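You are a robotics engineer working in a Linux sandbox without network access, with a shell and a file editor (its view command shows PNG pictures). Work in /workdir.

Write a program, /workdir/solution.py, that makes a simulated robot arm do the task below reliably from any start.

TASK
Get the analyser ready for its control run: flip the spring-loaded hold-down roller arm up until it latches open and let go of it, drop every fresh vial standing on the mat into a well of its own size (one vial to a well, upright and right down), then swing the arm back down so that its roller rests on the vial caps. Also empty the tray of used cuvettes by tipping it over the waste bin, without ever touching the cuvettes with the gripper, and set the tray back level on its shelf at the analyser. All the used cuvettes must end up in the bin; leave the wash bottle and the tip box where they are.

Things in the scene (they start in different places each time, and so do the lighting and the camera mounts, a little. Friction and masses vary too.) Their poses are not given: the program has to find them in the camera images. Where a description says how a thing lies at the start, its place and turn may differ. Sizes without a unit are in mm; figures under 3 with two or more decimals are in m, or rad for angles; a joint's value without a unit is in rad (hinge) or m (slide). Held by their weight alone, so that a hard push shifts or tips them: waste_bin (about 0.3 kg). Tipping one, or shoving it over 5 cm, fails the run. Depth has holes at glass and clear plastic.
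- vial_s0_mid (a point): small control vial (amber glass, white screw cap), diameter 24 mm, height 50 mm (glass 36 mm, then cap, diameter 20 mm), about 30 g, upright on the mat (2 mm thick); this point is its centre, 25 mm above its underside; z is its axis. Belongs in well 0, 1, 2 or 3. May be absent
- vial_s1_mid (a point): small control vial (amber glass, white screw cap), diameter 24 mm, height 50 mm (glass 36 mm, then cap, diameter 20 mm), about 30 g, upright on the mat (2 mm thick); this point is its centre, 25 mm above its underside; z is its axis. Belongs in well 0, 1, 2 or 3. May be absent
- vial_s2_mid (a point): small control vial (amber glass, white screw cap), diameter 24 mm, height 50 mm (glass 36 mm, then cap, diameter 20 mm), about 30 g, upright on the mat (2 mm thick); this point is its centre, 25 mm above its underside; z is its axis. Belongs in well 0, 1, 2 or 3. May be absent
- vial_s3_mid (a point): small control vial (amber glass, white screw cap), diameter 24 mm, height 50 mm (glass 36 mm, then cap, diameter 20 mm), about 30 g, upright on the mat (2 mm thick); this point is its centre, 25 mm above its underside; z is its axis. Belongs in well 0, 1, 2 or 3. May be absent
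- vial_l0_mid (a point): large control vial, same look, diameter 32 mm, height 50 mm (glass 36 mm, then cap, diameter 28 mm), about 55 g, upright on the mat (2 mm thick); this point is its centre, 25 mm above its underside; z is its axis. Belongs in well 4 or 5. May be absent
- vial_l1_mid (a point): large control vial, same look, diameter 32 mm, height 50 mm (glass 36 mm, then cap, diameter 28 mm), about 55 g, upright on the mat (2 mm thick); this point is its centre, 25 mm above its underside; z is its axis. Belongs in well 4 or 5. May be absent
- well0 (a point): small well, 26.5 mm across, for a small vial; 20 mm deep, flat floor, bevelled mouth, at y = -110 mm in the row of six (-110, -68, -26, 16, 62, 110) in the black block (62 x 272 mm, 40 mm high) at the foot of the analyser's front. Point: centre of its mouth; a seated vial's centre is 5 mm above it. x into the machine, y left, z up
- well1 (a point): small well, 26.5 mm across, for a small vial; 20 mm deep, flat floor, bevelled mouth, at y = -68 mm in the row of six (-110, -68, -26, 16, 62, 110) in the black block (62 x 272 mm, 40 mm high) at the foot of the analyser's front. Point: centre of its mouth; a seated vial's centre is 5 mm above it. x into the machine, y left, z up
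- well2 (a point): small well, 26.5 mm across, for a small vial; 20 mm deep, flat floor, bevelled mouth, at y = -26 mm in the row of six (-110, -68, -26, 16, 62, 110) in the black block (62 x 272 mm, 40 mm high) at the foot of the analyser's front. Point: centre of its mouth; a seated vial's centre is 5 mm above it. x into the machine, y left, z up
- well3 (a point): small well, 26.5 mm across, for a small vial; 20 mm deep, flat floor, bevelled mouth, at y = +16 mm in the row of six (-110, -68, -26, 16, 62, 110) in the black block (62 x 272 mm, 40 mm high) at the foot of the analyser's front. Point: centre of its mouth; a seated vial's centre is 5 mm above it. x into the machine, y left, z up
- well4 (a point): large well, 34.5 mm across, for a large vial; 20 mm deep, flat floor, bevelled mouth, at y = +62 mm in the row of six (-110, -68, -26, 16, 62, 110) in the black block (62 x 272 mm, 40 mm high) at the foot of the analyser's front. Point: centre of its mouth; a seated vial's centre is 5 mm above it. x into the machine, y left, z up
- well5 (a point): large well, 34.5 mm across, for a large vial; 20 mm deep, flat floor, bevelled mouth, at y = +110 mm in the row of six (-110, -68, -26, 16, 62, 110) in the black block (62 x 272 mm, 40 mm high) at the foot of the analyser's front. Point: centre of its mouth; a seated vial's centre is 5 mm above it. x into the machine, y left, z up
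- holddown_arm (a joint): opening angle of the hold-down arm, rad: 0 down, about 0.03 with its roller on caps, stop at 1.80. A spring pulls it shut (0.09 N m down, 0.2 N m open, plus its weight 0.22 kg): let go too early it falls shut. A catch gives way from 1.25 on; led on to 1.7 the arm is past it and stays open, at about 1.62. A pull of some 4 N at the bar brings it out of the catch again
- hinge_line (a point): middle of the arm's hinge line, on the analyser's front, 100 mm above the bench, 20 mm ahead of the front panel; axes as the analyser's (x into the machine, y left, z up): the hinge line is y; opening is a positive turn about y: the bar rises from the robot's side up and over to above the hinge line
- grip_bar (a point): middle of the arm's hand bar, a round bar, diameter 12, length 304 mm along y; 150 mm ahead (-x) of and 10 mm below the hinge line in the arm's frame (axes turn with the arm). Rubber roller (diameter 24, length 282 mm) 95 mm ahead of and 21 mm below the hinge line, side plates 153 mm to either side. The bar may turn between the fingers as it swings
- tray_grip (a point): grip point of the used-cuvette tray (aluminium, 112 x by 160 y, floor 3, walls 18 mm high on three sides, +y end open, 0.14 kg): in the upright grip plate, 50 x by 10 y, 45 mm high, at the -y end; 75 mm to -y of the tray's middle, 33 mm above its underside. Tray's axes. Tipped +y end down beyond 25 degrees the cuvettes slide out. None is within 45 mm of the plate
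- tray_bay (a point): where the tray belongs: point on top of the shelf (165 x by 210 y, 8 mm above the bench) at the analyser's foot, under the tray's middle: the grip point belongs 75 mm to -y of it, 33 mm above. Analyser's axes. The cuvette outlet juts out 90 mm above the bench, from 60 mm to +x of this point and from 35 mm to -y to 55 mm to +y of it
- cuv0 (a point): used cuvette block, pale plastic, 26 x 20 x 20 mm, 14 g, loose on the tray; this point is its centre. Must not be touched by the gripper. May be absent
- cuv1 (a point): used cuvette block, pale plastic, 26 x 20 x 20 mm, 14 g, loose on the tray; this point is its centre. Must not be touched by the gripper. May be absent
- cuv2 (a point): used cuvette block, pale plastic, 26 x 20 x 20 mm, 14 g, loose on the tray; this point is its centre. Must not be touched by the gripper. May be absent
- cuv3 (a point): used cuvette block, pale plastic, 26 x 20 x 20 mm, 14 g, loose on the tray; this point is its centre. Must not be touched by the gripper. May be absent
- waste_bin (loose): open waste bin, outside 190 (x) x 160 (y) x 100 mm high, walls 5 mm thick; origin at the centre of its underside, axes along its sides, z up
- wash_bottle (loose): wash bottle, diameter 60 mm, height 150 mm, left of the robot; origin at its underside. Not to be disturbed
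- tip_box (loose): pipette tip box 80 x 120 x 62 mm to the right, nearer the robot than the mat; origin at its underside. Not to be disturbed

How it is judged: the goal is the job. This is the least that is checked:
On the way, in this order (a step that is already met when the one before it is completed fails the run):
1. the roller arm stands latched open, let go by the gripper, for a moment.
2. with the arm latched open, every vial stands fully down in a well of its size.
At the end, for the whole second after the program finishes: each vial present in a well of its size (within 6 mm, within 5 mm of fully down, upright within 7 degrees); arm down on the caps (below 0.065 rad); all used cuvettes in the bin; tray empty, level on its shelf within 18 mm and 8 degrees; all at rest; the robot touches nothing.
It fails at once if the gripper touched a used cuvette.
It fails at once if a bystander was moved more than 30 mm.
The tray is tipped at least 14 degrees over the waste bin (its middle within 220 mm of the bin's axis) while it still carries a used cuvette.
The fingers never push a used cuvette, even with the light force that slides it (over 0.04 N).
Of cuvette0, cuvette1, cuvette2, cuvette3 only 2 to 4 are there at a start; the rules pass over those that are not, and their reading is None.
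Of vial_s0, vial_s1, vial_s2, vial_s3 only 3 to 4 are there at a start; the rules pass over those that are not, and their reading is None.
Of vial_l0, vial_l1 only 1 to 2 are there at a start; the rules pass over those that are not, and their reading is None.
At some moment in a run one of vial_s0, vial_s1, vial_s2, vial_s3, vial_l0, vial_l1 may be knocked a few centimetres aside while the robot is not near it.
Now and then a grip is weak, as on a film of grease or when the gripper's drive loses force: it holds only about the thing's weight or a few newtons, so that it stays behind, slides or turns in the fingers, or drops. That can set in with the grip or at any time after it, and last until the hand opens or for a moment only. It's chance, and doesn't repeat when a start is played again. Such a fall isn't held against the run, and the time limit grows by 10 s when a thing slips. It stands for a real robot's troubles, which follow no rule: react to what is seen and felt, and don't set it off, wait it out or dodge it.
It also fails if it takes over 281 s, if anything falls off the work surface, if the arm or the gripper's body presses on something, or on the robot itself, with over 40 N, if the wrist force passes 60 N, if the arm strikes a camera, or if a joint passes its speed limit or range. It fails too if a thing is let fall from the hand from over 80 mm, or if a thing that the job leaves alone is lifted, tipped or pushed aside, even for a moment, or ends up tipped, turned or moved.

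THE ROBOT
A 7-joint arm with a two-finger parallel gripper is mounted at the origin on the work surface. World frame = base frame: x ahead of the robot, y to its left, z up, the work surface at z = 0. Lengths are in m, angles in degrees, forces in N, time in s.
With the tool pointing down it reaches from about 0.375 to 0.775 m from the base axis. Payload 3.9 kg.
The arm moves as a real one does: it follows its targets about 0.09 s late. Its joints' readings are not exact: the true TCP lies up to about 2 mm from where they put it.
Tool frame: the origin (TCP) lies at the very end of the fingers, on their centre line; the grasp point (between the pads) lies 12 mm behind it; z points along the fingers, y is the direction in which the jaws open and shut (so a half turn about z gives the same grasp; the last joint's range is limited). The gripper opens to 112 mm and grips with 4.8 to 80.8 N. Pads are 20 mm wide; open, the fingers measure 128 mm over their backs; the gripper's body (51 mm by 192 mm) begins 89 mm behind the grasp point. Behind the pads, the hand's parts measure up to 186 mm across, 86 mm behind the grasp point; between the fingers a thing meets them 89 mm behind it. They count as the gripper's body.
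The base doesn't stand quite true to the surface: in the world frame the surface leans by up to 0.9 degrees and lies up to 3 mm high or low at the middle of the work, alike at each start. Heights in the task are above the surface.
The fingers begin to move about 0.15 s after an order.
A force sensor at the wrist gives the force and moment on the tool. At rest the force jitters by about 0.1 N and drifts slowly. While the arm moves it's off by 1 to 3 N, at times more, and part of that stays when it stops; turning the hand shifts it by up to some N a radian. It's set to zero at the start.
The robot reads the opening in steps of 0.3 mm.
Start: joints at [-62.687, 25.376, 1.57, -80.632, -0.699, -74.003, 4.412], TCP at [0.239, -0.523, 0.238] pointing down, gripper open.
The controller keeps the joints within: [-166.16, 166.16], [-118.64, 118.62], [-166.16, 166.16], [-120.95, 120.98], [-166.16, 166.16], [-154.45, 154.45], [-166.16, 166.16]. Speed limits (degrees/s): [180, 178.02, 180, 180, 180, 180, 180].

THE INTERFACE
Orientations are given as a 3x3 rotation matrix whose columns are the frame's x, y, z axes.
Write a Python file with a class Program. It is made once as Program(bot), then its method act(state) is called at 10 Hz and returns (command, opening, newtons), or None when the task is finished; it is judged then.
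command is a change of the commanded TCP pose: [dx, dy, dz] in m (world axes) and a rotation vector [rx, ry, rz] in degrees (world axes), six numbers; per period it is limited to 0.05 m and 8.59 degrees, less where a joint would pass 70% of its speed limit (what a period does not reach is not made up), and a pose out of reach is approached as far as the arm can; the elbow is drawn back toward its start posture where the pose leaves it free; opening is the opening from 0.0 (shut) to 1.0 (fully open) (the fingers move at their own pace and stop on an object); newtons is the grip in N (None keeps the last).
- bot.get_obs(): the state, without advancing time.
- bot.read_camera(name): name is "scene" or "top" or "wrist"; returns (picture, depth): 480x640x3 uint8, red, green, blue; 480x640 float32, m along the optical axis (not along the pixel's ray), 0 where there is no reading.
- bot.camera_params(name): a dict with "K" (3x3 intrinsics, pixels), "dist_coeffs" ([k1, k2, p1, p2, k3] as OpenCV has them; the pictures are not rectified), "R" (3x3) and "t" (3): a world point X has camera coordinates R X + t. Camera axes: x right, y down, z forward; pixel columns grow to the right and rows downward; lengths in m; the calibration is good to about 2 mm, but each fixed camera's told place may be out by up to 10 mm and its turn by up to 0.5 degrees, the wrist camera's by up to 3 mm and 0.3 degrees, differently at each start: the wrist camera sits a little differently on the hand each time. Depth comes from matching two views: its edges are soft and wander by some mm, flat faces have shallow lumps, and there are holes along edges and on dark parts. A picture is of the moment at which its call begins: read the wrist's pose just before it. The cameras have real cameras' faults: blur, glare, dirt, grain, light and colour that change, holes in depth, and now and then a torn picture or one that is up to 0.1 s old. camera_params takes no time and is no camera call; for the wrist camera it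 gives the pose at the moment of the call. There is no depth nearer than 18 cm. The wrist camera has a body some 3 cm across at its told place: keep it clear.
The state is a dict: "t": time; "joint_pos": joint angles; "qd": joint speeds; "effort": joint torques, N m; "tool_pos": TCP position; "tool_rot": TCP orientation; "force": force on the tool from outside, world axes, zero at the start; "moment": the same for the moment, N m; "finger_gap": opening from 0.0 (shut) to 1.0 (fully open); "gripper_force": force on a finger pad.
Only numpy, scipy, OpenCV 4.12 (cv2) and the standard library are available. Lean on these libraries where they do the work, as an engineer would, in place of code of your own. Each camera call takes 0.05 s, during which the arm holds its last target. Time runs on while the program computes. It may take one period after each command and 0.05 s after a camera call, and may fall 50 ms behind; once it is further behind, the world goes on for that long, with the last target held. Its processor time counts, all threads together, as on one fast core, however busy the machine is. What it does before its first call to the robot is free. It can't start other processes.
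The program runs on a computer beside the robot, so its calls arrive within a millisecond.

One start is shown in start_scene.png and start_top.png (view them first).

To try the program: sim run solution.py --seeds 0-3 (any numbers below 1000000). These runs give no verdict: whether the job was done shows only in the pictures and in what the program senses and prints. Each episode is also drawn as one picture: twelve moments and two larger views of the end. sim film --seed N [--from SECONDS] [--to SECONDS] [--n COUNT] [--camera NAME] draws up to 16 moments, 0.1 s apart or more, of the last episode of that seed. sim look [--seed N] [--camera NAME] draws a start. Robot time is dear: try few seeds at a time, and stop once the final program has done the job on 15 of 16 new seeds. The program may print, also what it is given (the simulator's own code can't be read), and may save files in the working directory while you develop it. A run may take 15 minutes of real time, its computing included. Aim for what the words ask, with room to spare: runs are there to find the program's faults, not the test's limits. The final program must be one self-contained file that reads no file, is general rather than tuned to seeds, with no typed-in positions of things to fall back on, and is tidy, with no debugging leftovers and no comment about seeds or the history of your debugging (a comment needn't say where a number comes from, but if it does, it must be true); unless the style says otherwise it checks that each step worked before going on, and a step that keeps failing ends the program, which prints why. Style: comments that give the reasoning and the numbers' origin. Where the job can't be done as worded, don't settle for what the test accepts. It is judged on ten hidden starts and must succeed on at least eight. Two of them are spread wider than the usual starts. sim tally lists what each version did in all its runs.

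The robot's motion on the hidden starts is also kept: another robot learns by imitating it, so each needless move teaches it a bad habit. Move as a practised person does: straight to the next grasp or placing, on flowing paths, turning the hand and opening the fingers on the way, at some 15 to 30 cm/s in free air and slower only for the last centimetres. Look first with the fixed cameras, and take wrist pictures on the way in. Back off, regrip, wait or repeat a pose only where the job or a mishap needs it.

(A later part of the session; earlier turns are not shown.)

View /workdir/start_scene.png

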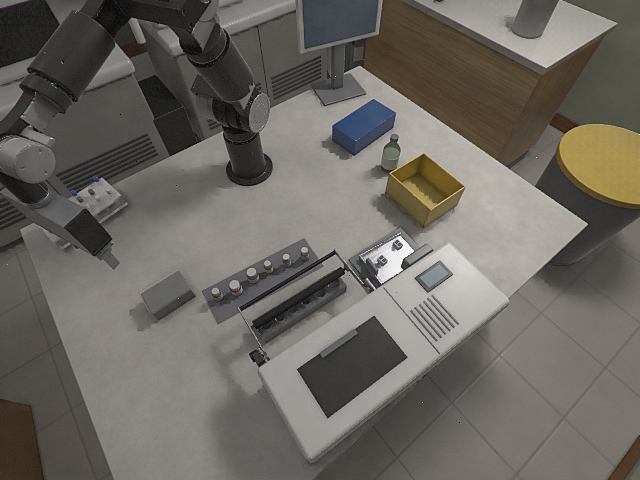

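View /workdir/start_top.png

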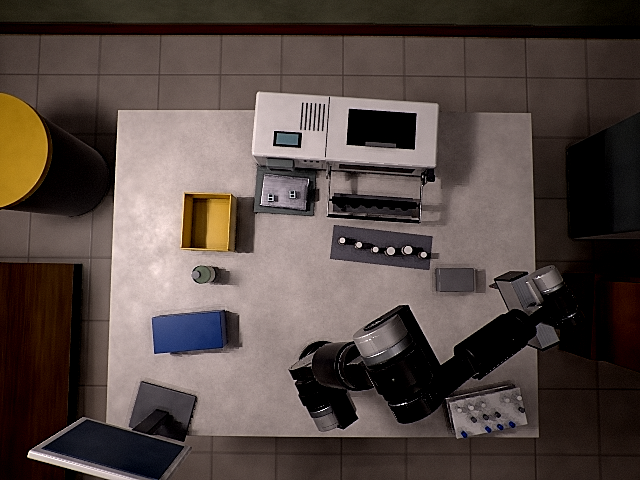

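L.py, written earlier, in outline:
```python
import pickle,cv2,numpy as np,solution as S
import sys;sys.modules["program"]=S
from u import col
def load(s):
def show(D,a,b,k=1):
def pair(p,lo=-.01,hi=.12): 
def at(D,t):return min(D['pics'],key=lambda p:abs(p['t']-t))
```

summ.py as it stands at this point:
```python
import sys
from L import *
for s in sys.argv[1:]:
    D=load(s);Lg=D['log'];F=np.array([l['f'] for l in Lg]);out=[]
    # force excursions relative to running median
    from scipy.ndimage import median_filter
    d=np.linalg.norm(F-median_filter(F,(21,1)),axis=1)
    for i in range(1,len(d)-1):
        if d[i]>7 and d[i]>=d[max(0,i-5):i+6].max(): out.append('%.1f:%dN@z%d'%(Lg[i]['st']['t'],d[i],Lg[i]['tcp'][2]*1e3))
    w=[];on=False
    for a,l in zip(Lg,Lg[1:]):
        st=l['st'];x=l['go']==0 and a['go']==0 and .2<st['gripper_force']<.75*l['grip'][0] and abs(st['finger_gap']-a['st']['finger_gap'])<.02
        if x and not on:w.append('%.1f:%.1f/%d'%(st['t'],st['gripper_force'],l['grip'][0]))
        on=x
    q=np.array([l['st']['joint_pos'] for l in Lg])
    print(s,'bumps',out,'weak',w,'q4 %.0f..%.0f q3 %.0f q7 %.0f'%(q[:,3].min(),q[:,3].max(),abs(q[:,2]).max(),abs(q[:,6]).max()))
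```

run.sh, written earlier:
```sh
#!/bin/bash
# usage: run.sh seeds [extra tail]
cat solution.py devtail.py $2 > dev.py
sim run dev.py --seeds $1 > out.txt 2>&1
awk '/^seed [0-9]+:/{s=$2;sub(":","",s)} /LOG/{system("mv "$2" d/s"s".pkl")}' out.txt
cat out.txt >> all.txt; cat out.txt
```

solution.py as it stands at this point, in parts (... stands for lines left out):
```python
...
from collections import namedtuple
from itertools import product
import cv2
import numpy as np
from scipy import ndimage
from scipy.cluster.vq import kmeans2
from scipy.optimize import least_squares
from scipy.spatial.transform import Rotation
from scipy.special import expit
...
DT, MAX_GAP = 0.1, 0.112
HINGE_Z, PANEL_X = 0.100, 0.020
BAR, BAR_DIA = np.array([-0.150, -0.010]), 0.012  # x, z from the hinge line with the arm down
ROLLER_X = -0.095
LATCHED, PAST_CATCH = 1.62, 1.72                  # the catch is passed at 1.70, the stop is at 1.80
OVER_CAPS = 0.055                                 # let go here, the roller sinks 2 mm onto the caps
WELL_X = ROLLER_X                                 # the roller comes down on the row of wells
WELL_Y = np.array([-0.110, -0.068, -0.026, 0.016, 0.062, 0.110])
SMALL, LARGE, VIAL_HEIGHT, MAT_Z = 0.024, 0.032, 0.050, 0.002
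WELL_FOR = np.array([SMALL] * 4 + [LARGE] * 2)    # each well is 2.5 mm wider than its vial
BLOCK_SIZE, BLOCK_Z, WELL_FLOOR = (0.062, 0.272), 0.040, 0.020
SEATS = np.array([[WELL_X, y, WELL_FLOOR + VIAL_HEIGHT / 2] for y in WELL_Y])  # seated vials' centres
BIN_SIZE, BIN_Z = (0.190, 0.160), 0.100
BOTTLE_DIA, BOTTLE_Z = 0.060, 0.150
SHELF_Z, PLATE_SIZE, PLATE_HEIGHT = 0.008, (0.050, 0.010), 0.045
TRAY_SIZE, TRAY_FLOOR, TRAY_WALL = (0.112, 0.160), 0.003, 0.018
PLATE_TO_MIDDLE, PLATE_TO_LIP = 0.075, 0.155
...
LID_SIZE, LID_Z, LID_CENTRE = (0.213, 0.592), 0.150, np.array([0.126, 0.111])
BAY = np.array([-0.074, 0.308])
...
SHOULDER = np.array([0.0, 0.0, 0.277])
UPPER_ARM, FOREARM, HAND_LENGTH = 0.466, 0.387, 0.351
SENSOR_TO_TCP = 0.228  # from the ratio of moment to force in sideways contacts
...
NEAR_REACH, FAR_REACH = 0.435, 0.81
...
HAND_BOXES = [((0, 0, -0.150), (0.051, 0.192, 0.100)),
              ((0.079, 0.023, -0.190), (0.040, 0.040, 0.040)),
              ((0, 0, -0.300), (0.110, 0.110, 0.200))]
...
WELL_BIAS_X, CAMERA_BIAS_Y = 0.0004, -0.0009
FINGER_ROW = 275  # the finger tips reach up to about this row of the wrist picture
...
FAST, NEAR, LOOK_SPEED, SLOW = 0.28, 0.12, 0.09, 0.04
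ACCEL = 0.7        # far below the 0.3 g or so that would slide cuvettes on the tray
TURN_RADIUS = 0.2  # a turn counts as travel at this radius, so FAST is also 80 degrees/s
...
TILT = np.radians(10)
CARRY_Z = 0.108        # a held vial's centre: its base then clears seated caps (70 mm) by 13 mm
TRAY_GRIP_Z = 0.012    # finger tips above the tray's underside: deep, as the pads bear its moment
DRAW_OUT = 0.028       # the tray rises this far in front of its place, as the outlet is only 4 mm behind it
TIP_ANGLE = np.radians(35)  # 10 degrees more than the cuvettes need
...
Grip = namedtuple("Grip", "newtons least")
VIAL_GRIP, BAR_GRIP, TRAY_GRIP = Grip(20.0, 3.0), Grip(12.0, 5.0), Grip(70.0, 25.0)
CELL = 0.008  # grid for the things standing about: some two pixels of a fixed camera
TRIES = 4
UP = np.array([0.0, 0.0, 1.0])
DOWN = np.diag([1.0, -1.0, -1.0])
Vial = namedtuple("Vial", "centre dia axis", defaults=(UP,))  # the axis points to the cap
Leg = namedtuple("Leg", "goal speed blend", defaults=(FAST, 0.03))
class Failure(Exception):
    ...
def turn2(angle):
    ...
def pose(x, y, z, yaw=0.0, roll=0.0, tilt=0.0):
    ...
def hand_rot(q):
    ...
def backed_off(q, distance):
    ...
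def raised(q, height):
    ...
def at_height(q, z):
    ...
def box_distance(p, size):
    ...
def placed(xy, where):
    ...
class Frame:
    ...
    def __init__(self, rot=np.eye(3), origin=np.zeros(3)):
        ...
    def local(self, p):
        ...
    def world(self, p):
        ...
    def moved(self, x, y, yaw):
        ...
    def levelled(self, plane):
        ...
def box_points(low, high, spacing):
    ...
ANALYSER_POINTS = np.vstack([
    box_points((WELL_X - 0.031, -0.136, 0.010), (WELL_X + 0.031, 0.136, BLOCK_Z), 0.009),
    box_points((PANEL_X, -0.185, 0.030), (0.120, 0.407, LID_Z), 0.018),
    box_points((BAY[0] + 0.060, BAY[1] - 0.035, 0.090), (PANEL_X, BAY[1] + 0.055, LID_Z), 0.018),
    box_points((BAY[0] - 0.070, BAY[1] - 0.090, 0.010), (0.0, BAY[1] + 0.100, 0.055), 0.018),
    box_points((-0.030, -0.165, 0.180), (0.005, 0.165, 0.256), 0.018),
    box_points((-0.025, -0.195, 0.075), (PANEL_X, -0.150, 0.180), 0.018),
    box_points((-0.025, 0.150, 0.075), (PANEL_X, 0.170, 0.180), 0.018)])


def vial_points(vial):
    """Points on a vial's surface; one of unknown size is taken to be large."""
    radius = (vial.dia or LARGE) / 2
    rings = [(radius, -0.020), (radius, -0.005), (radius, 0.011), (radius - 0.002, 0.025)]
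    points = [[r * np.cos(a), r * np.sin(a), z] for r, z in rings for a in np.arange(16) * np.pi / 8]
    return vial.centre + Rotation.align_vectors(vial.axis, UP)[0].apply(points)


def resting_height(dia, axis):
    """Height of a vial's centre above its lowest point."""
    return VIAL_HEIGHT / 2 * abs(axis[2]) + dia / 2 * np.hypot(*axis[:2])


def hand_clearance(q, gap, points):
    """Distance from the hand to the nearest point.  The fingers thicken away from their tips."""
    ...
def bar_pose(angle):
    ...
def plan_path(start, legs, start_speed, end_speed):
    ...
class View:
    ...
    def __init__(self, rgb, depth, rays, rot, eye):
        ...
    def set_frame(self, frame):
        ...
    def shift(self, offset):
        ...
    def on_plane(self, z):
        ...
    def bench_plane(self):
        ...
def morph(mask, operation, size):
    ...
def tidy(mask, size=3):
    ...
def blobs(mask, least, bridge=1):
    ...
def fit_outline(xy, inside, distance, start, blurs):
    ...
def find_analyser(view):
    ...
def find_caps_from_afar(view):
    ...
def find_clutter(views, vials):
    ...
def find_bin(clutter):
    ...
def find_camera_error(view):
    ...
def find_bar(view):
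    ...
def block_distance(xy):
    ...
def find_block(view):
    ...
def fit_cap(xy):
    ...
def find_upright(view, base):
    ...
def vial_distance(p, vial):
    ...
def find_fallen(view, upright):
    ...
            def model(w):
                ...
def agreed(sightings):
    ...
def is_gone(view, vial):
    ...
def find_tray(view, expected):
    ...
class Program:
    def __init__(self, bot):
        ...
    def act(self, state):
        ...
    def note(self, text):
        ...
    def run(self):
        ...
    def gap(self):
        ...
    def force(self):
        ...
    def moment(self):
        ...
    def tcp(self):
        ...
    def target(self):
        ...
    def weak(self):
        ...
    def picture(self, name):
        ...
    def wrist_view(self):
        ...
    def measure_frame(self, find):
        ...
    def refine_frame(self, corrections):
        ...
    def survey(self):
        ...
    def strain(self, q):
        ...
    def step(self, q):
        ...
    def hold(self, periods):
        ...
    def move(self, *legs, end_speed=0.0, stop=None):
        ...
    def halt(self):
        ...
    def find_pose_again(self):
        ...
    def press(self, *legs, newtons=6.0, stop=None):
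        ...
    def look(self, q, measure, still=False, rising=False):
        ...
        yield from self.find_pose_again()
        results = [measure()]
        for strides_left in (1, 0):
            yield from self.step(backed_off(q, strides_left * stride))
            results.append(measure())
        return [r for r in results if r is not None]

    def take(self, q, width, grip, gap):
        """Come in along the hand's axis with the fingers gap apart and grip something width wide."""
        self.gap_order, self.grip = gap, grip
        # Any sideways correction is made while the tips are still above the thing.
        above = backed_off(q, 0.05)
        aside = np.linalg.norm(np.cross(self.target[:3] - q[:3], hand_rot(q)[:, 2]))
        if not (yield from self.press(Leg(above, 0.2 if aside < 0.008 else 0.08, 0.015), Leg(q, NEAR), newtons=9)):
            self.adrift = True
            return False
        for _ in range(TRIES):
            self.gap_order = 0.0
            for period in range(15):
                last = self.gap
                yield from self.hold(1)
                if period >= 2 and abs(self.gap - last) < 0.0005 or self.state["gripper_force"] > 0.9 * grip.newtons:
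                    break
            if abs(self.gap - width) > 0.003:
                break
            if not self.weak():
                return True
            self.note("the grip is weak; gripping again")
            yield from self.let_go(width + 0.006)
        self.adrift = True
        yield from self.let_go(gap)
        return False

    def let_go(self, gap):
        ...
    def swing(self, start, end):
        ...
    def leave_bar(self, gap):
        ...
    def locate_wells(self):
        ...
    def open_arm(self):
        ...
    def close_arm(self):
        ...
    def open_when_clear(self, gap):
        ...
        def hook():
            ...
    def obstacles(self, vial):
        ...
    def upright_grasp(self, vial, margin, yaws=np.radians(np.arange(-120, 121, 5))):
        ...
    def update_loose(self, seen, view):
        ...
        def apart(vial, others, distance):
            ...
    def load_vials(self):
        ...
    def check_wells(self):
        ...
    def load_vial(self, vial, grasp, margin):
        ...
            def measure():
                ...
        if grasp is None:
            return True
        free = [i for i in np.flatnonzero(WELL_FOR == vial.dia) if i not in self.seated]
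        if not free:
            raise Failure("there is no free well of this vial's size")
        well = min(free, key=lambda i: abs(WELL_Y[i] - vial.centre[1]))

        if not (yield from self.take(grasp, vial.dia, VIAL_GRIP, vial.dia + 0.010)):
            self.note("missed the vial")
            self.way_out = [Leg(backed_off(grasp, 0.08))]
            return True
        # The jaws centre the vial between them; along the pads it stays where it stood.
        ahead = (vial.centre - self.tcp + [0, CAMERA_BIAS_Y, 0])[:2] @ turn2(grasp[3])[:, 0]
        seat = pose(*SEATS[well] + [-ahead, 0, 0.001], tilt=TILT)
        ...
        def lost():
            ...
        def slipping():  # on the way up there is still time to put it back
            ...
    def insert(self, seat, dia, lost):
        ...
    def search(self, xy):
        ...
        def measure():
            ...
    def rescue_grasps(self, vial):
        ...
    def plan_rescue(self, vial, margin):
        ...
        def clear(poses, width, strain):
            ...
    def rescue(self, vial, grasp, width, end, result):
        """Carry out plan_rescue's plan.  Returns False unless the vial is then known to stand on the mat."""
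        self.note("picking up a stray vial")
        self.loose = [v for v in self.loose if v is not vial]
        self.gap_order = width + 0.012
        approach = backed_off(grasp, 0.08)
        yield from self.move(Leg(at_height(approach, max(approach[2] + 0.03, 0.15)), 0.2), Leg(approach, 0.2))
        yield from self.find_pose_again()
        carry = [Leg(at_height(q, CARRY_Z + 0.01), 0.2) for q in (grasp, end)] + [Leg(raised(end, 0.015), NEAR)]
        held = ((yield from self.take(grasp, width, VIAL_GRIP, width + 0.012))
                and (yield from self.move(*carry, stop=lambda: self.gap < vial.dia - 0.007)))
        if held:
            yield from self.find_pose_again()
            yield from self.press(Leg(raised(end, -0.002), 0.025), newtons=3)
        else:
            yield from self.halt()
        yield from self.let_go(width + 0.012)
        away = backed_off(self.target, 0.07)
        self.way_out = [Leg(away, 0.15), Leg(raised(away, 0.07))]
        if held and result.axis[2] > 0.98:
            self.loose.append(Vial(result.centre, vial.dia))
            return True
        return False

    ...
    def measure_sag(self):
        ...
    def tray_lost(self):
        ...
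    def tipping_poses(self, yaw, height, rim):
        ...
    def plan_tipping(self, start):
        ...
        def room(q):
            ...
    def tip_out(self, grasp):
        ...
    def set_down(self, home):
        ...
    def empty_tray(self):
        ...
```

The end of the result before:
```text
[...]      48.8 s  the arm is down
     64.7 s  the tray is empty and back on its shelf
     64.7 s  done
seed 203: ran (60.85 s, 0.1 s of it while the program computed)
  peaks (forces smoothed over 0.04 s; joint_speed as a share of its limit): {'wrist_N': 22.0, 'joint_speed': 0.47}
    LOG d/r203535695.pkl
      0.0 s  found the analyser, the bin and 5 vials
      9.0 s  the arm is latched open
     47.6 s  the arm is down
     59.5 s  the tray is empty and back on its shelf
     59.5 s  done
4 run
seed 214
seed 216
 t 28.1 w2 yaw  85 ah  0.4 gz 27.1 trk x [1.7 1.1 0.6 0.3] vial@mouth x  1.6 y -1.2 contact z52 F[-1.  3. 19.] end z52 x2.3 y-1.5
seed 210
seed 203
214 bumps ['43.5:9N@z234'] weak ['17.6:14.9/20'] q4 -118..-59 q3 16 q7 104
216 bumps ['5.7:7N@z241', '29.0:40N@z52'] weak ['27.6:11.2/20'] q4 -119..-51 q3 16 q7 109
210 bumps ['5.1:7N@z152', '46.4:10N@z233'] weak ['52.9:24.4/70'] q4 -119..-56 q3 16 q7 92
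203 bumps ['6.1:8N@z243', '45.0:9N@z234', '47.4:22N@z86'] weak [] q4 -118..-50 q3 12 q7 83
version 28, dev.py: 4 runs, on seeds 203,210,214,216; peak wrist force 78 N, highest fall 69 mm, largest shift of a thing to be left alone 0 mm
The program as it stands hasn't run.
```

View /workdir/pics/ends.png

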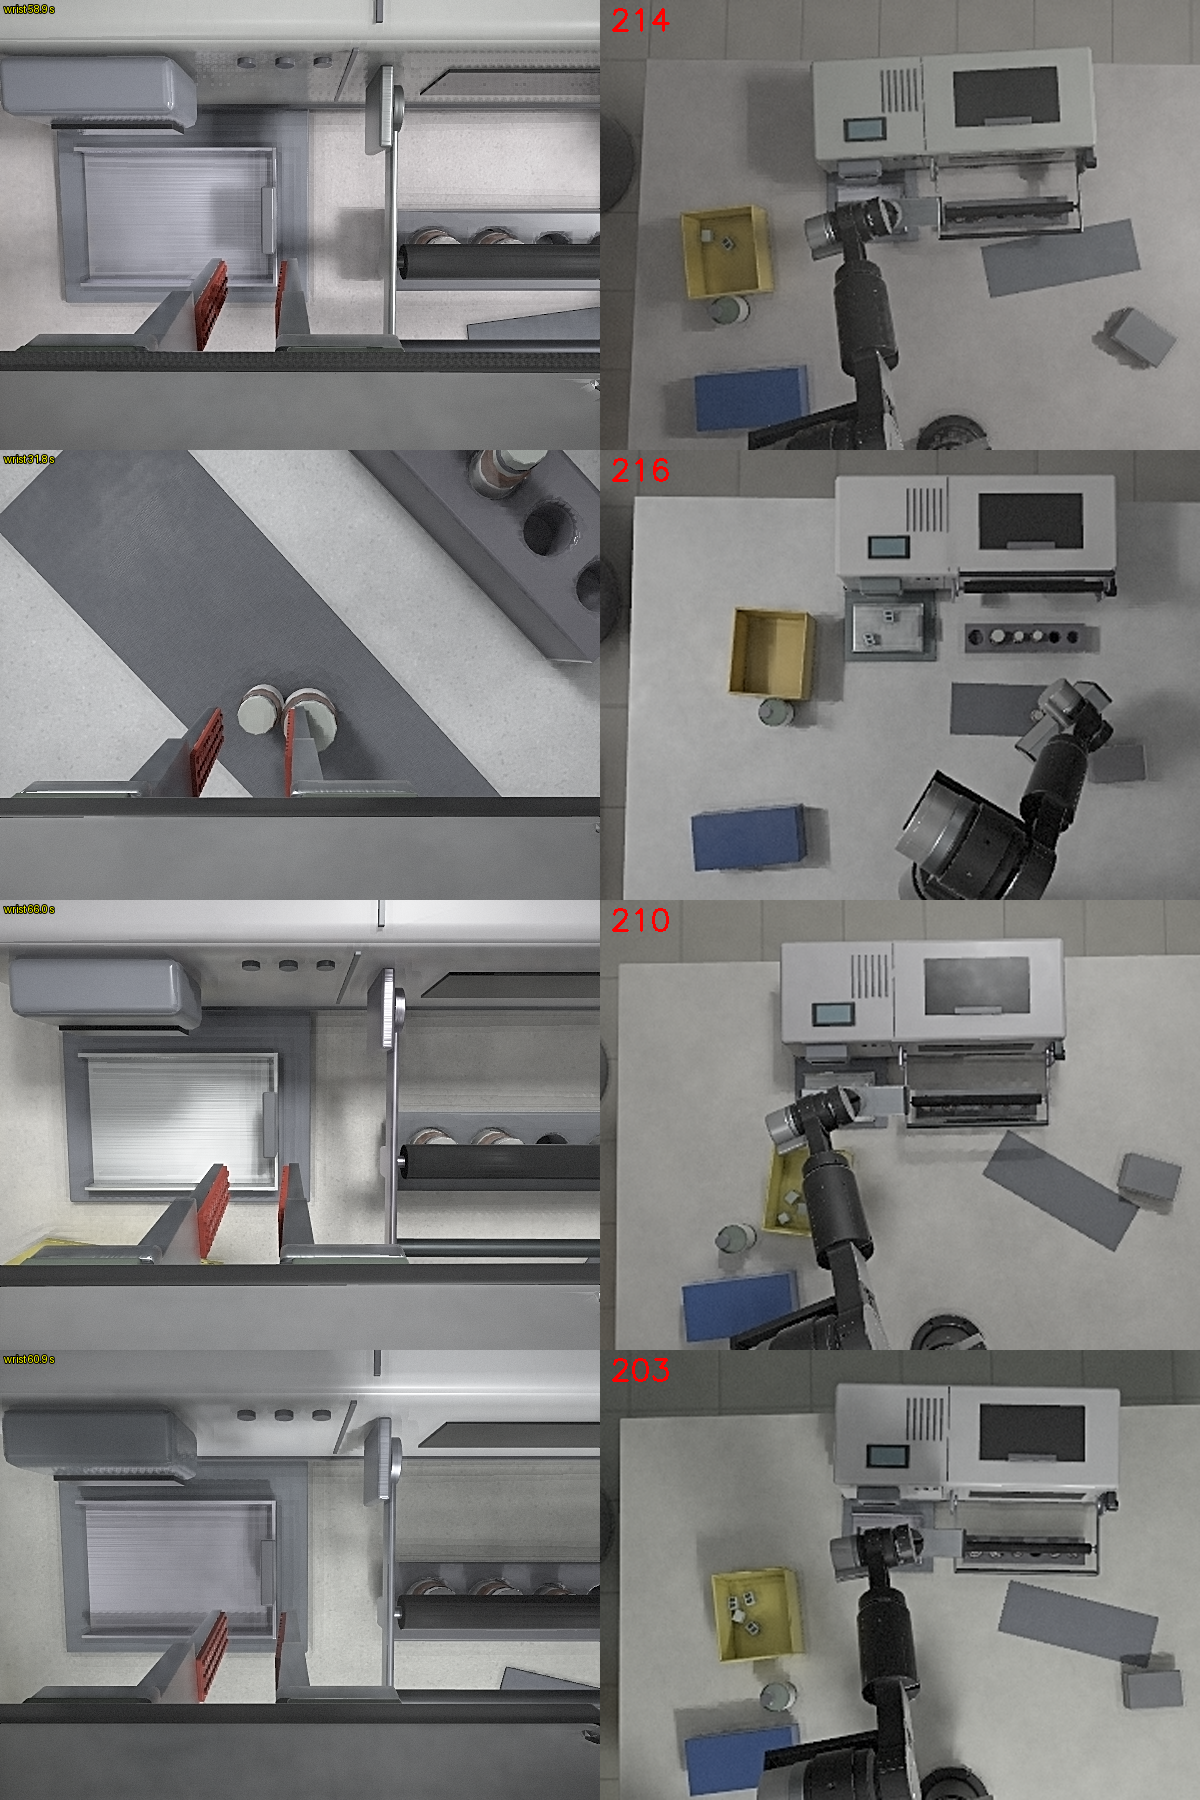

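```bash
cd /workdir && python3 -c "
from L import *
D=load(216);last=None
for l in D['log']:
    x=[((v[0][:2]*1e3).round(1).tolist(),v[1]) for v in l['loose']]
    if x!=last: print(round(l['st']['t'],1),len(l['seated']),x)
    last=x
show(D,28.5,32,1)
ims=[]
for p in D['pics'][-6:]:
    v=p['v'];z=v.z[::4,::4];z=z[abs(z)<.016];v.shift(-S.UP.astype('f4')*np.percentile(z,30));print(p['t'],[(x.centre,x.dia) for x in S.find_upright(v,.002)]);ims.append(pair(p,.0,.06)[:380])
cv2.imwrite('pics/a.png',np.vstack(ims[2:]))
"
```

View /workdir/pics/a.png

```text
0.0 0 [([-240.2, 130.4], None), ([-247.8, 24.9], None), ([-254.3, 76.1], None), ([-268.7, -29.3], None), ([-272.6, -87.3], None)]
10.6 0 [([-256.6, 75.8], 0.032), ([-244.5, 128.4], 0.024), ([-250.7, 21.7], 0.024), ([-268.7, -29.3], None), ([-272.6, -87.3], None)]
14.8 1 [([-256.6, 75.8], 0.032), ([-244.5, 128.4], 0.024), ([-268.7, -29.3], None), ([-272.6, -87.3], None)]
17.3 1 [([-256.9, 75.9], 0.032), ([-244.5, 128.0], 0.024), ([-268.7, -29.3], None), ([-272.6, -87.3], None)]
21.9 2 [([-244.5, 128.0], 0.024), ([-268.7, -29.3], None), ([-272.6, -87.3], None)]
24.4 2 [([-244.8, 128.5], 0.024), ([-268.7, -29.3], None), ([-272.6, -87.3], None)]
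29.0 3 [([-268.7, -29.3], None), ([-272.6, -87.3], None)]
31.2 3 [([-257.5, -52.4], 0.032), ([-271.8, -28.9], 0.024)]
28.50 [-93.9 -27.3  62.5] [-0.2  0.4 -5.3] [ 0.  0. 10.] F [1.2 3.6 0.6] gap 22.8 gf 20.0 [ -9  37 -11 -95  17 -41 -30]
28.60 [-93.9 -27.3  59.9] [-0.2  0.4 -5.3] [ 0.  0. 10.] F [1.6 3.9 0.2] gap 22.8 gf 20.0 [ -9  37 -11 -95  16 -40 -30]
28.70 [-93.9 -27.3  57.3] [-0.1  0.4 -5.3] [ 0.  0. 10.] F [1.  3.1 0.6] gap 22.8 gf 20.0 [-10  37 -10 -95  16 -40 -30]
28.80 [-94.  -27.3  54.6] [-0.1  0.4 -5.2] [ 0.  0. 10.] F [0.7 2.9 0.4] gap 22.8 gf 20.0 [-10  37 -10 -95  16 -39 -30]
28.90 [-93.5 -27.3  52.3] [-0.5  0.4  1. ] [ 0.  0. 10.] F [ 0.2  6.9 18.9] gap 22.8 gf 20.0 [-10  37 -10 -95  15 -39 -29]
29.00 [-93.1 -27.5  52.1] [-1.   0.6  1.3] [ 0.  0. 10.] F [-6.4 10.7 39.1] gap 22.8 gf 20.0 [-11  37  -9 -95  15 -39 -29]
29.10 [-92.8 -27.5  52.3] [-1.2  0.6  1.1] [ 0.  0. 10.] F [-5.   8.9 25.6] gap 22.8 gf 20.1 [-11  37  -9 -95  15 -39 -29]
29.20 [-93.7 -27.4  51.3] [-0.3  0.5  2. ] [ 0.  0. 10.] F [1.  3.7 0.4] gap 25.8 gf 0.0 [-11  37  -9 -96  14 -39 -29]
29.30 [-95.4 -27.   49.8] [0.7 0.1 6.8] [ 0.  0. 10.] F [1.5 3.4 0.3] gap 31.1 gf 0.0 [-11  37  -8 -96  14 -39 -28]
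29.40 [-95.6 -27.1  50.3] [-1.   0.2 16.3] [ 0.  0. 10.] F [ 1.2  3.6 -0.6] gap 31.7 gf 0.0 [-11  37  -8 -96  14 -39 -28]
29.50 [-95.2 -27.7  56.3] [-4.5  0.8 26.8] [ 0.  0. 10.] F [ 1.1  3.4 -0.1] gap 32.1 gf 0.0 [-11  36  -8 -96  14 -39 -28]
29.60 [-98.2 -27.1  68.5] [-6.3  0.1 37.7] [ 0.  0. 10.] F [ 2.5  2.9 -0.3] gap 32.1 gf 0.0 [-11  35  -8 -96  13 -41 -28]
29.70 [-103.   -25.1   86.2] [-11.6  -2.5  44.9] [ 2.  0. 10.] F [ 2.   3.8 -1. ] gap 32.1 gf 0.0 [-11  33  -8 -96  12 -43 -27]
29.80 [-108.8  -24.   109.2] [-22.2  -5.1  39.9] [ 5.  0. 10.] F [ 3.1  2.8 -1.2] gap 32.1 gf 0.0 [-12  31  -8 -96  12 -45 -27]
29.90 [-117.9  -27.6  134.9] [-32.9  -3.7  22.4] [10.  0. 10.] F [3.9 1.3 0.9] gap 32.1 gf 0.0 [-12  28  -8 -96  11 -48 -29]
30.00 [-133.2  -30.5  152.9] [-37.8  -3.2   6.6] [15.  0. 10.] F [2.  4.  2.1] gap 32.1 gf 0.0 [-14  25  -7 -97  11 -49 -34]
30.10 [-153.6  -33.4  160.4] [-37.7  -2.6   0.9] [20.  0. 10.] F [1.3 4.8 1.3] gap 32.1 gf 0.0 [-17  23  -6 -99  11 -50 -40]
30.20 [-174.8  -36.7  162.4] [-36.7  -1.7   0.7] [26.  0. 10.] F [1.2 4.  1.6] gap 32.1 gf 0.0 [ -19   21   -5 -101   11  -50  -47]
30.30 [-195.4  -39.1  163.7] [-36.4  -1.7   1.2] [31.  0. 10.] F [2.3 3.9 0.2] gap 32.1 gf 0.0 [ -22   19   -4 -103   12  -51  -54]
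30.40 [-215.8  -41.5  165.3] [-36.2  -1.6   1.4] [36.  0. 10.] F [1.  4.1 0.2] gap 32.1 gf 0.0 [ -24   18   -3 -105   12  -52  -61]
30.50 [-236.1  -44.   167.1] [-33.7  -1.2   1. ] [41. -0. 10.] F [0.5 5.5 2. ] gap 32.1 gf 0.0 [ -26   17   -2 -106   13  -53  -68]
30.60 [-255.9  -46.4  168.8] [-26.2   0.3  -3.9] [44.  0. 10.] F [0.9 5.6 1. ] gap 32.1 gf 0.0 [ -28   15   -2 -108   13  -54  -75]
30.70 [-272.3  -48.6  169.3] [-12.3   3.4 -15.1] [45.  0. 10.] F [-0.5  6.   0.5] gap 32.1 gf 0.0 [ -30   14   -2 -109   13  -54  -81]
30.80 [-283.4  -48.6  165.2] [  0.3   4.7 -22. ] [45.  0. 10.] F [-2.1  6.6 -0.3] gap 32.1 gf 0.0 [ -31   14   -2 -110   13  -54  -85]
30.90 [-284.8  -47.5  157.4] [  2.7   4.8 -23.1] [45.  0. 10.] F [0.5 6.4 1. ] gap 32.1 gf 0.0 [ -31   14   -1 -111   14  -53  -86]
31.05 [-283.8  -46.2  143.8] [  2.8   4.6 -18.4] [45.  0. 10.] F [0.2 5.9 1. ] gap 32.1 gf 0.0 [ -31   16   -1 -112   14  -51  -87]
31.20 [-282.6  -44.8  133.3] [  2.4   4.7 -19.5] [45.  0. 10.] F [-0.2  5.3  0.6] gap 32.1 gf 0.0 [ -31   17   -1 -112   14  -50  -87]
31.35 [-280.9  -42.6  123.1] [  1.7   4.9 -26.9] [45.  0. 10.] F [0.5 5.9 1. ] gap 32.1 gf 0.0 [ -31   18   -1 -113   15  -48  -87]
31.45 [-279.4  -40.9  111. ] [  1.5   5.8 -33.7] [45.  0. 10.] F [-0.7  5.4  0.2] gap 33.4 gf 0.0 [ -31   19   -1 -114   15  -46  -88]
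31.55 [-278.4  -38.2   93.3] [  2.2   5.  -31.2] [45.  0. 10.] F [0.  5.1 1. ] gap 34.1 gf 0.0 [ -30   20   -1 -115   16  -44  -88]
31.65 [-277.5  -35.4   74.9] [  2.7   3.6 -24.1] [45.  0. 10.] F [0.3 5.4 0.5] gap 34.1 gf 0.0 [ -30   22    0 -116   17  -41  -89]
31.75 [-276.3  -33.3   59.9] [  2.9   2.9 -20.5] [45.  0. 10.] F [0.2 5.2 0.2] gap 34.1 gf 0.0 [ -30   24    0 -116   17  -39  -89]
24.05 [(array([-0.2447,  0.1287,  0.027 ]), 0.024)]
24.2 [(array([-0.2448,  0.1287,  0.027 ]), 0.024)]
24.35 [(array([-0.2448,  0.1286,  0.027 ]), 0.024)]
30.9 [(array([-0.2575, -0.0525,  0.027 ]), 0.032), (array([-0.272 , -0.0289,  0.027 ]), 0.024)]
31.05 [(array([-0.2575, -0.0525,  0.027 ]), 0.032), (array([-0.2718, -0.0289,  0.027 ]), 0.024)]
31.2 [(array([-0.2573, -0.0526,  0.027 ]), 0.032), (array([-0.2719, -0.0292,  0.027 ]), 0.024)]
```

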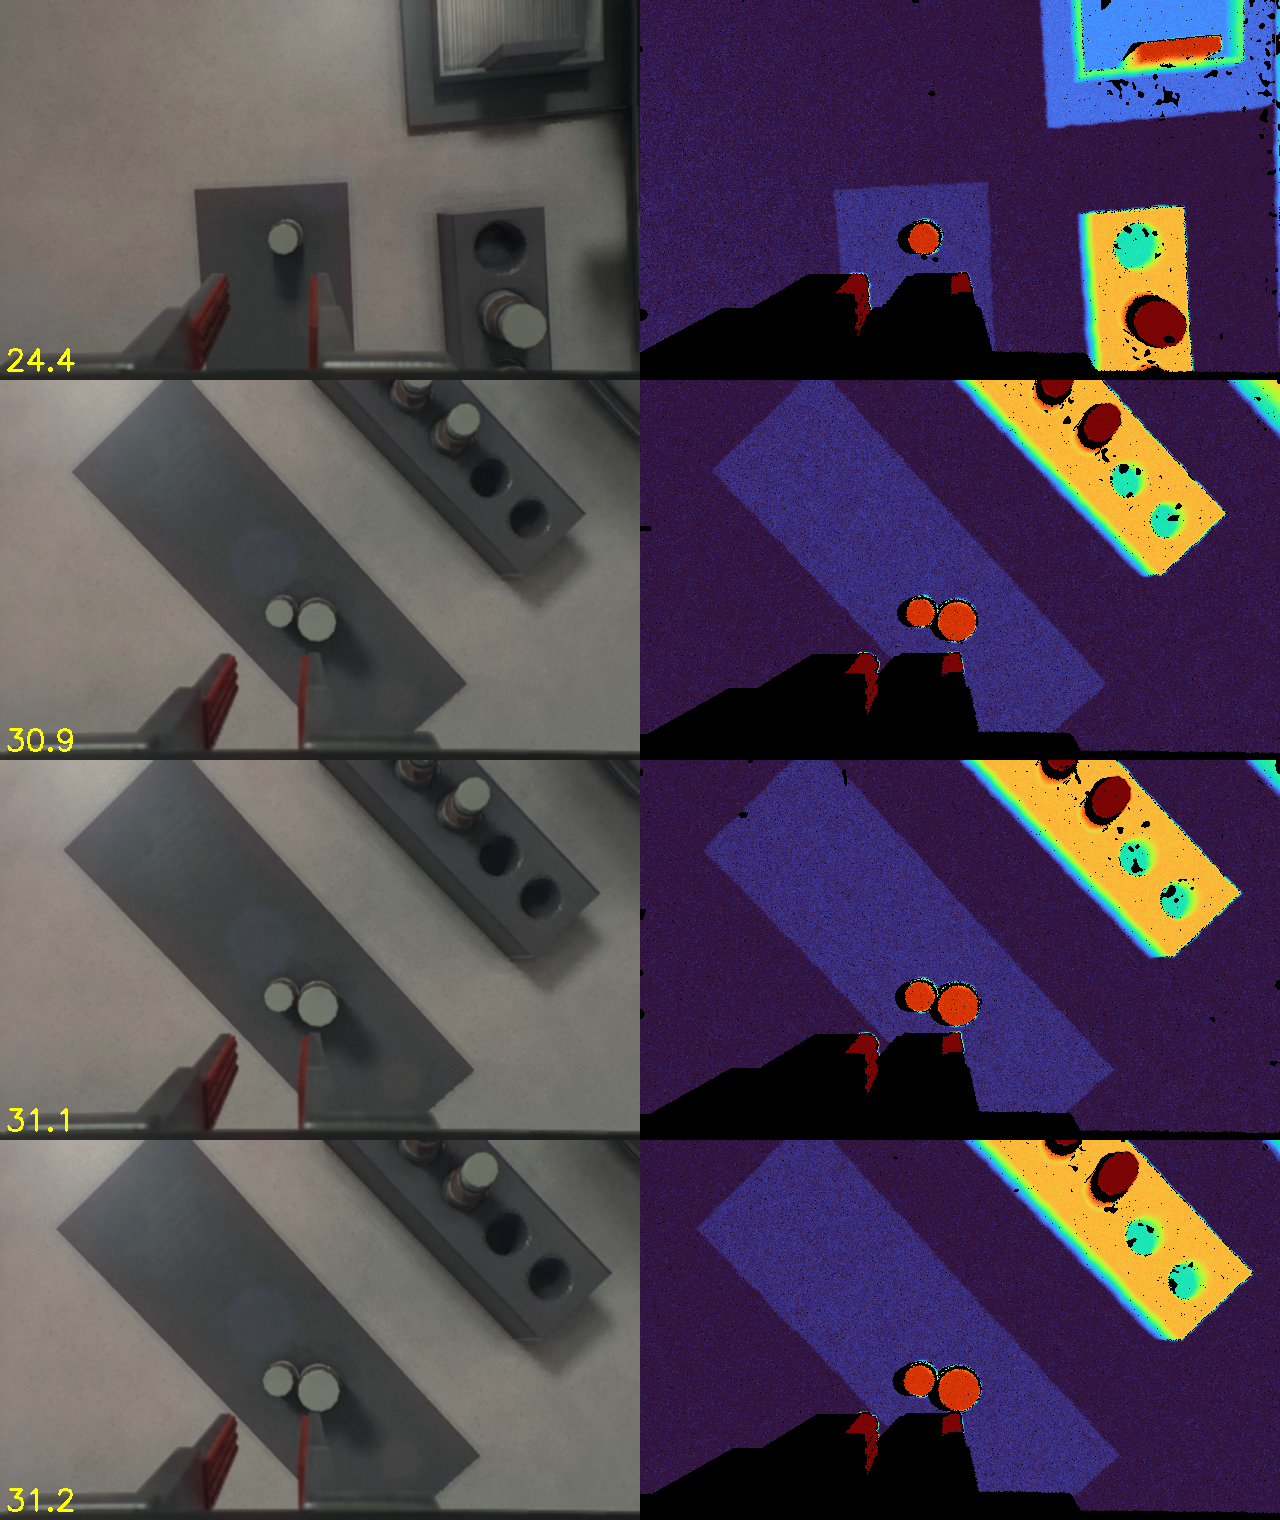

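```bash
cd /workdir && cat > e16.py <<'E'
exec(open('ed.py').read())
span("def vial_points(vial)","def resting_height",'''def vial_points(vial):
    """Points all over a vial, too close for a finger to pass between; one of unknown size counts as large."""
    radius = (vial.dia or LARGE) / 2
    rings = [(radius, z) for z in np.linspace(-0.025, 0.011, 8)] + [(radius - 0.002, 0.016), (radius - 0.002, 0.021)]
    rings += [(r, 0.025) for r in np.arange(radius - 0.002, 0, -0.004)]
    points = [[r * np.cos(a), r * np.sin(a), z] for r, z in rings for a in np.arange(16) * np.pi / 8]
    return vial.centre + Rotation.align_vectors(vial.axis, UP)[0].apply(points)


''')
rep('''    def take(self, q, width, grip, gap):
        """Come in along the hand's axis with the fingers gap apart and grip something width wide."""''','''    def take(self, q, width, grip, gap, tight=False):
        """Come in along the hand's axis with the fingers gap apart and grip something width wide.

        The arm is so stiff that only at SLOW can it stop on a touch in time; tight places get that.
        """''')
rep('''        if not (yield from self.press(Leg(above, 0.2 if aside < 0.008 else 0.08, 0.015), Leg(q, NEAR), newtons=9)):
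''','''        legs = Leg(above, 0.2 if aside < 0.008 else 0.08, 0.015), Leg(q, SLOW if tight else NEAR)
        if not (yield from self.press(*legs, newtons=9)):
''')
rep('''        if not (yield from self.take(grasp, vial.dia, VIAL_GRIP, vial.dia + 0.010)):''','''        tight = hand_clearance(grasp, vial.dia + 0.010, self.obstacles(vial)) < 0.003
        if not (yield from self.take(grasp, vial.dia, VIAL_GRIP, vial.dia + 0.010, tight)):''')
rep("self.take(grasp, width, VIAL_GRIP, width + 0.012))","self.take(grasp, width, VIAL_GRIP, width + 0.012, tight=True))")
save()
E
python3 e16.py; cat > t9.py <<'E'
import pickle,glob,time,numpy as np,solution as S
# knock one vial against a neighbour in each surveyed start; is there always a grasp, and is it truly clear?
rng=np.random.default_rng(0);bad=0;n=0;worst=1;tm=0;tights=0;clean=[]
def true_clear(q,gap,o):
    r=o.dia/2;P=S.box_points((-r,-r,-.025),(r,r,.025),.002);P=P[np.hypot(*P.T[:2])<np.where(P[:,2]>.011,r-.002,r)]
    return S.hand_clearance(q,gap,P+o.centre)
for f in sorted(glob.glob('sv/*.pkl')):
    d=pickle.load(open(f,'rb'));p=S.Program(None);p.frame=S.Frame(*d['frame']);c=d['clutter'];p.clutter=c[S.box_distance(c[:,:2]-[-.19,.15],(.58,1.5))<0]
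    for k in range(4):
        V=[S.Vial(v[0],rng.choice([.024,.024,.032])) for v in d['loose']];V.sort(key=lambda v:v.centre[1])
        if k:
            i=rng.integers(len(V)-1);a,b=V[i],V[i+1];ang=np.pi/2+rng.uniform(-.9,.9)
            V[i+1]=b._replace(centre=a.centre+np.r_[np.cos(ang),np.sin(ang),0]*(a.dia+b.dia)/2)
        p.loose=V;p.seated=set();n+=1
        while p.loose:
            t=time.process_time()
            for m,v in S.product((.0015,-.002),p.loose):
                g=p.upright_grasp(v,m)
                if g is not None:break
            else: bad+=1;print('none',f,k,[(x.centre[:2].round(3),x.dia) for x in p.loose],any(p.plan_rescue(v,m) for m,v in S.product((.0015,-.002),p.loose) if not p.spots.extend([x[0][:2] for x in d['loose']])));break
            tm=max(tm,time.process_time()-t);p.loose=[o for o in p.loose if o is not v]
            cl=min([true_clear(g,v.dia+.01,o) for o in p.loose]+[1]);worst=min(worst,cl)
            if not k: clean.append(cl)
print(n,bad,'worst',worst,'time',tm,'unknocked tight share',np.mean(np.array(clean)<.003))
E
python3 t9.py; ./run.sh 216,103 | grep -v "vial in\|drawn\|printed"; python3 summ.py 216 103
```

```text
96 0 worst 0.001347838975485286 time 0.27300529200000057 unknocked tight share 0.0
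seed 216: ran (78.92 s, 0.07 s of it while the program computed)
  peaks (forces smoothed over 0.04 s; joint_speed as a share of its limit): {'wrist_N': 10.81, 'joint_speed': 0.55}
    LOG d/r486920472.pkl
      0.0 s  found the analyser, the bin and 5 vials
      9.0 s  the arm is latched open
     33.4 s  no upright vial where one should be
     35.8 s  3 vials seated, 2 loose, 0 of them fallen
     38.6 s  no upright vial where one should be
     41.1 s  3 vials seated, 2 loose, 0 of them fallen
     43.9 s  no upright vial where one should be
     46.3 s  3 vials seated, 2 loose, 0 of them fallen
     66.2 s  the arm is down
     77.6 s  the tray is empty and back on its shelf
     77.6 s  done
seed 103: ran (60.32 s, 0.12 s of it while the program computed)
  peaks (forces smoothed over 0.04 s; joint_speed as a share of its limit): {'wrist_N': 11.95, 'joint_speed': 0.5}
    LOG d/r487544707.pkl
      0.0 s  found the analyser, the bin and 5 vials
      8.6 s  the arm is latched open
     45.9 s  the arm is down
     59.0 s  the tray is empty and back on its shelf
     59.0 s  done
2 run
216 bumps ['5.7:7N@z241', '63.6:8N@z234'] weak ['11.9:7.1/20', '51.2:9.4/20'] q4 -120..-49 q3 19 q7 142
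103 bumps ['5.3:7N@z241', '43.3:9N@z234'] weak ['36.7:6.7/20'] q4 -118..-48 q3 13 q7 92
```

```bash
cd /workdir && python3 -c "
from L import *
D=load(216);last=None
for l in D['log']:
    x=[((v[0][:2]*1e3).round(1).tolist(),v[1]) for v in l['loose']]
    if x!=last and l['st']['t']>28: print(round(l['st']['t'],1),np.degrees(l['q'][3]).round(),len(l['seated']),x)
    last=x
ims=[]
for p in [p for p in D['pics'] if 32<p['t']<50]:
    v=p['v'];z=v.z[::4,::4];z=z[abs(z)<.016];v.shift(-S.UP.astype('f4')*np.percentile(z,30));print(round(p['t'],1),[(x.centre[:2],x.dia) for x in S.find_upright(v,.002)])
for t in (32.6,33.4,38.6,48.5):ims.append(pair(at(D,t),.0,.06)[120:380])
cv2.imwrite('pics/a.png',np.vstack(ims))
"
```

View /workdir/pics/a.png

```text
29.0 0.0 3 [([-268.7, -29.3], None), ([-272.6, -87.3], None)]
31.2 48.0 3 [([-257.3, -52.3], 0.032), ([-271.8, -28.9], 0.024)]
33.4 109.0 3 [([-257.3, -52.3], 0.032)]
35.8 1.0 3 [([-256.9, -51.3], 0.032), ([-271.5, -27.7], 0.024)]
38.6 109.0 3 [([-256.9, -51.3], 0.032)]
41.1 1.0 3 [([-256.7, -51.3], 0.032), ([-271.5, -27.9], 0.024)]
43.9 109.0 3 [([-256.7, -51.3], 0.032)]
46.3 -1.0 3 [([-256.7, -51.1], 0.032), ([-271.8, -28.0], 0.024)]
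48.2 -80.0 3 [([-257.1, -53.3], 0.032), ([-271.6, -29.8], 0.024)]
53.3 0.0 4 [([-257.1, -53.3], 0.032)]
55.3 20.0 4 [([-257.0, -52.8], 0.032)]
59.6 0.0 5 []
32.4 []
32.6 []
32.7 []
33.1 []
33.2 []
33.4 []
35.5 [(array([-0.257 , -0.0513]), 0.032), (array([-0.2715, -0.0277]), 0.024)]
35.7 [(array([-0.2569, -0.0513]), 0.032), (array([-0.2715, -0.0276]), 0.024)]
35.8 [(array([-0.2568, -0.0514]), 0.032), (array([-0.2713, -0.0278]), 0.024)]
37.7 []
37.8 []
38.0 []
38.3 []
38.5 []
38.6 []
40.8 [(array([-0.2566, -0.0514]), 0.032), (array([-0.2716, -0.028 ]), 0.024)]
40.9 [(array([-0.2569, -0.0513]), 0.032), (array([-0.2714, -0.0279]), 0.024)]
41.1 [(array([-0.2568, -0.0513]), 0.032), (array([-0.2715, -0.0277]), 0.024)]
42.9 []
43.1 []
43.2 []
43.6 []
43.7 []
43.9 []
46.0 [(array([-0.257, -0.051]), 0.032), (array([-0.2719, -0.0281]), 0.024)]
46.2 [(array([-0.2567, -0.0511]), 0.032), (array([-0.2717, -0.028 ]), 0.024)]
46.3 [(array([-0.2567, -0.0512]), 0.032), (array([-0.2718, -0.028 ]), 0.024)]
47.9 [(array([-0.2571, -0.0533]), 0.032), (array([-0.2715, -0.0298]), 0.024)]
48.0 [(array([-0.2571, -0.0533]), 0.032), (array([-0.2716, -0.0298]), 0.024)]
48.2 [(array([-0.2573, -0.0535]), 0.032), (array([-0.2718, -0.03  ]), 0.024)]
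```

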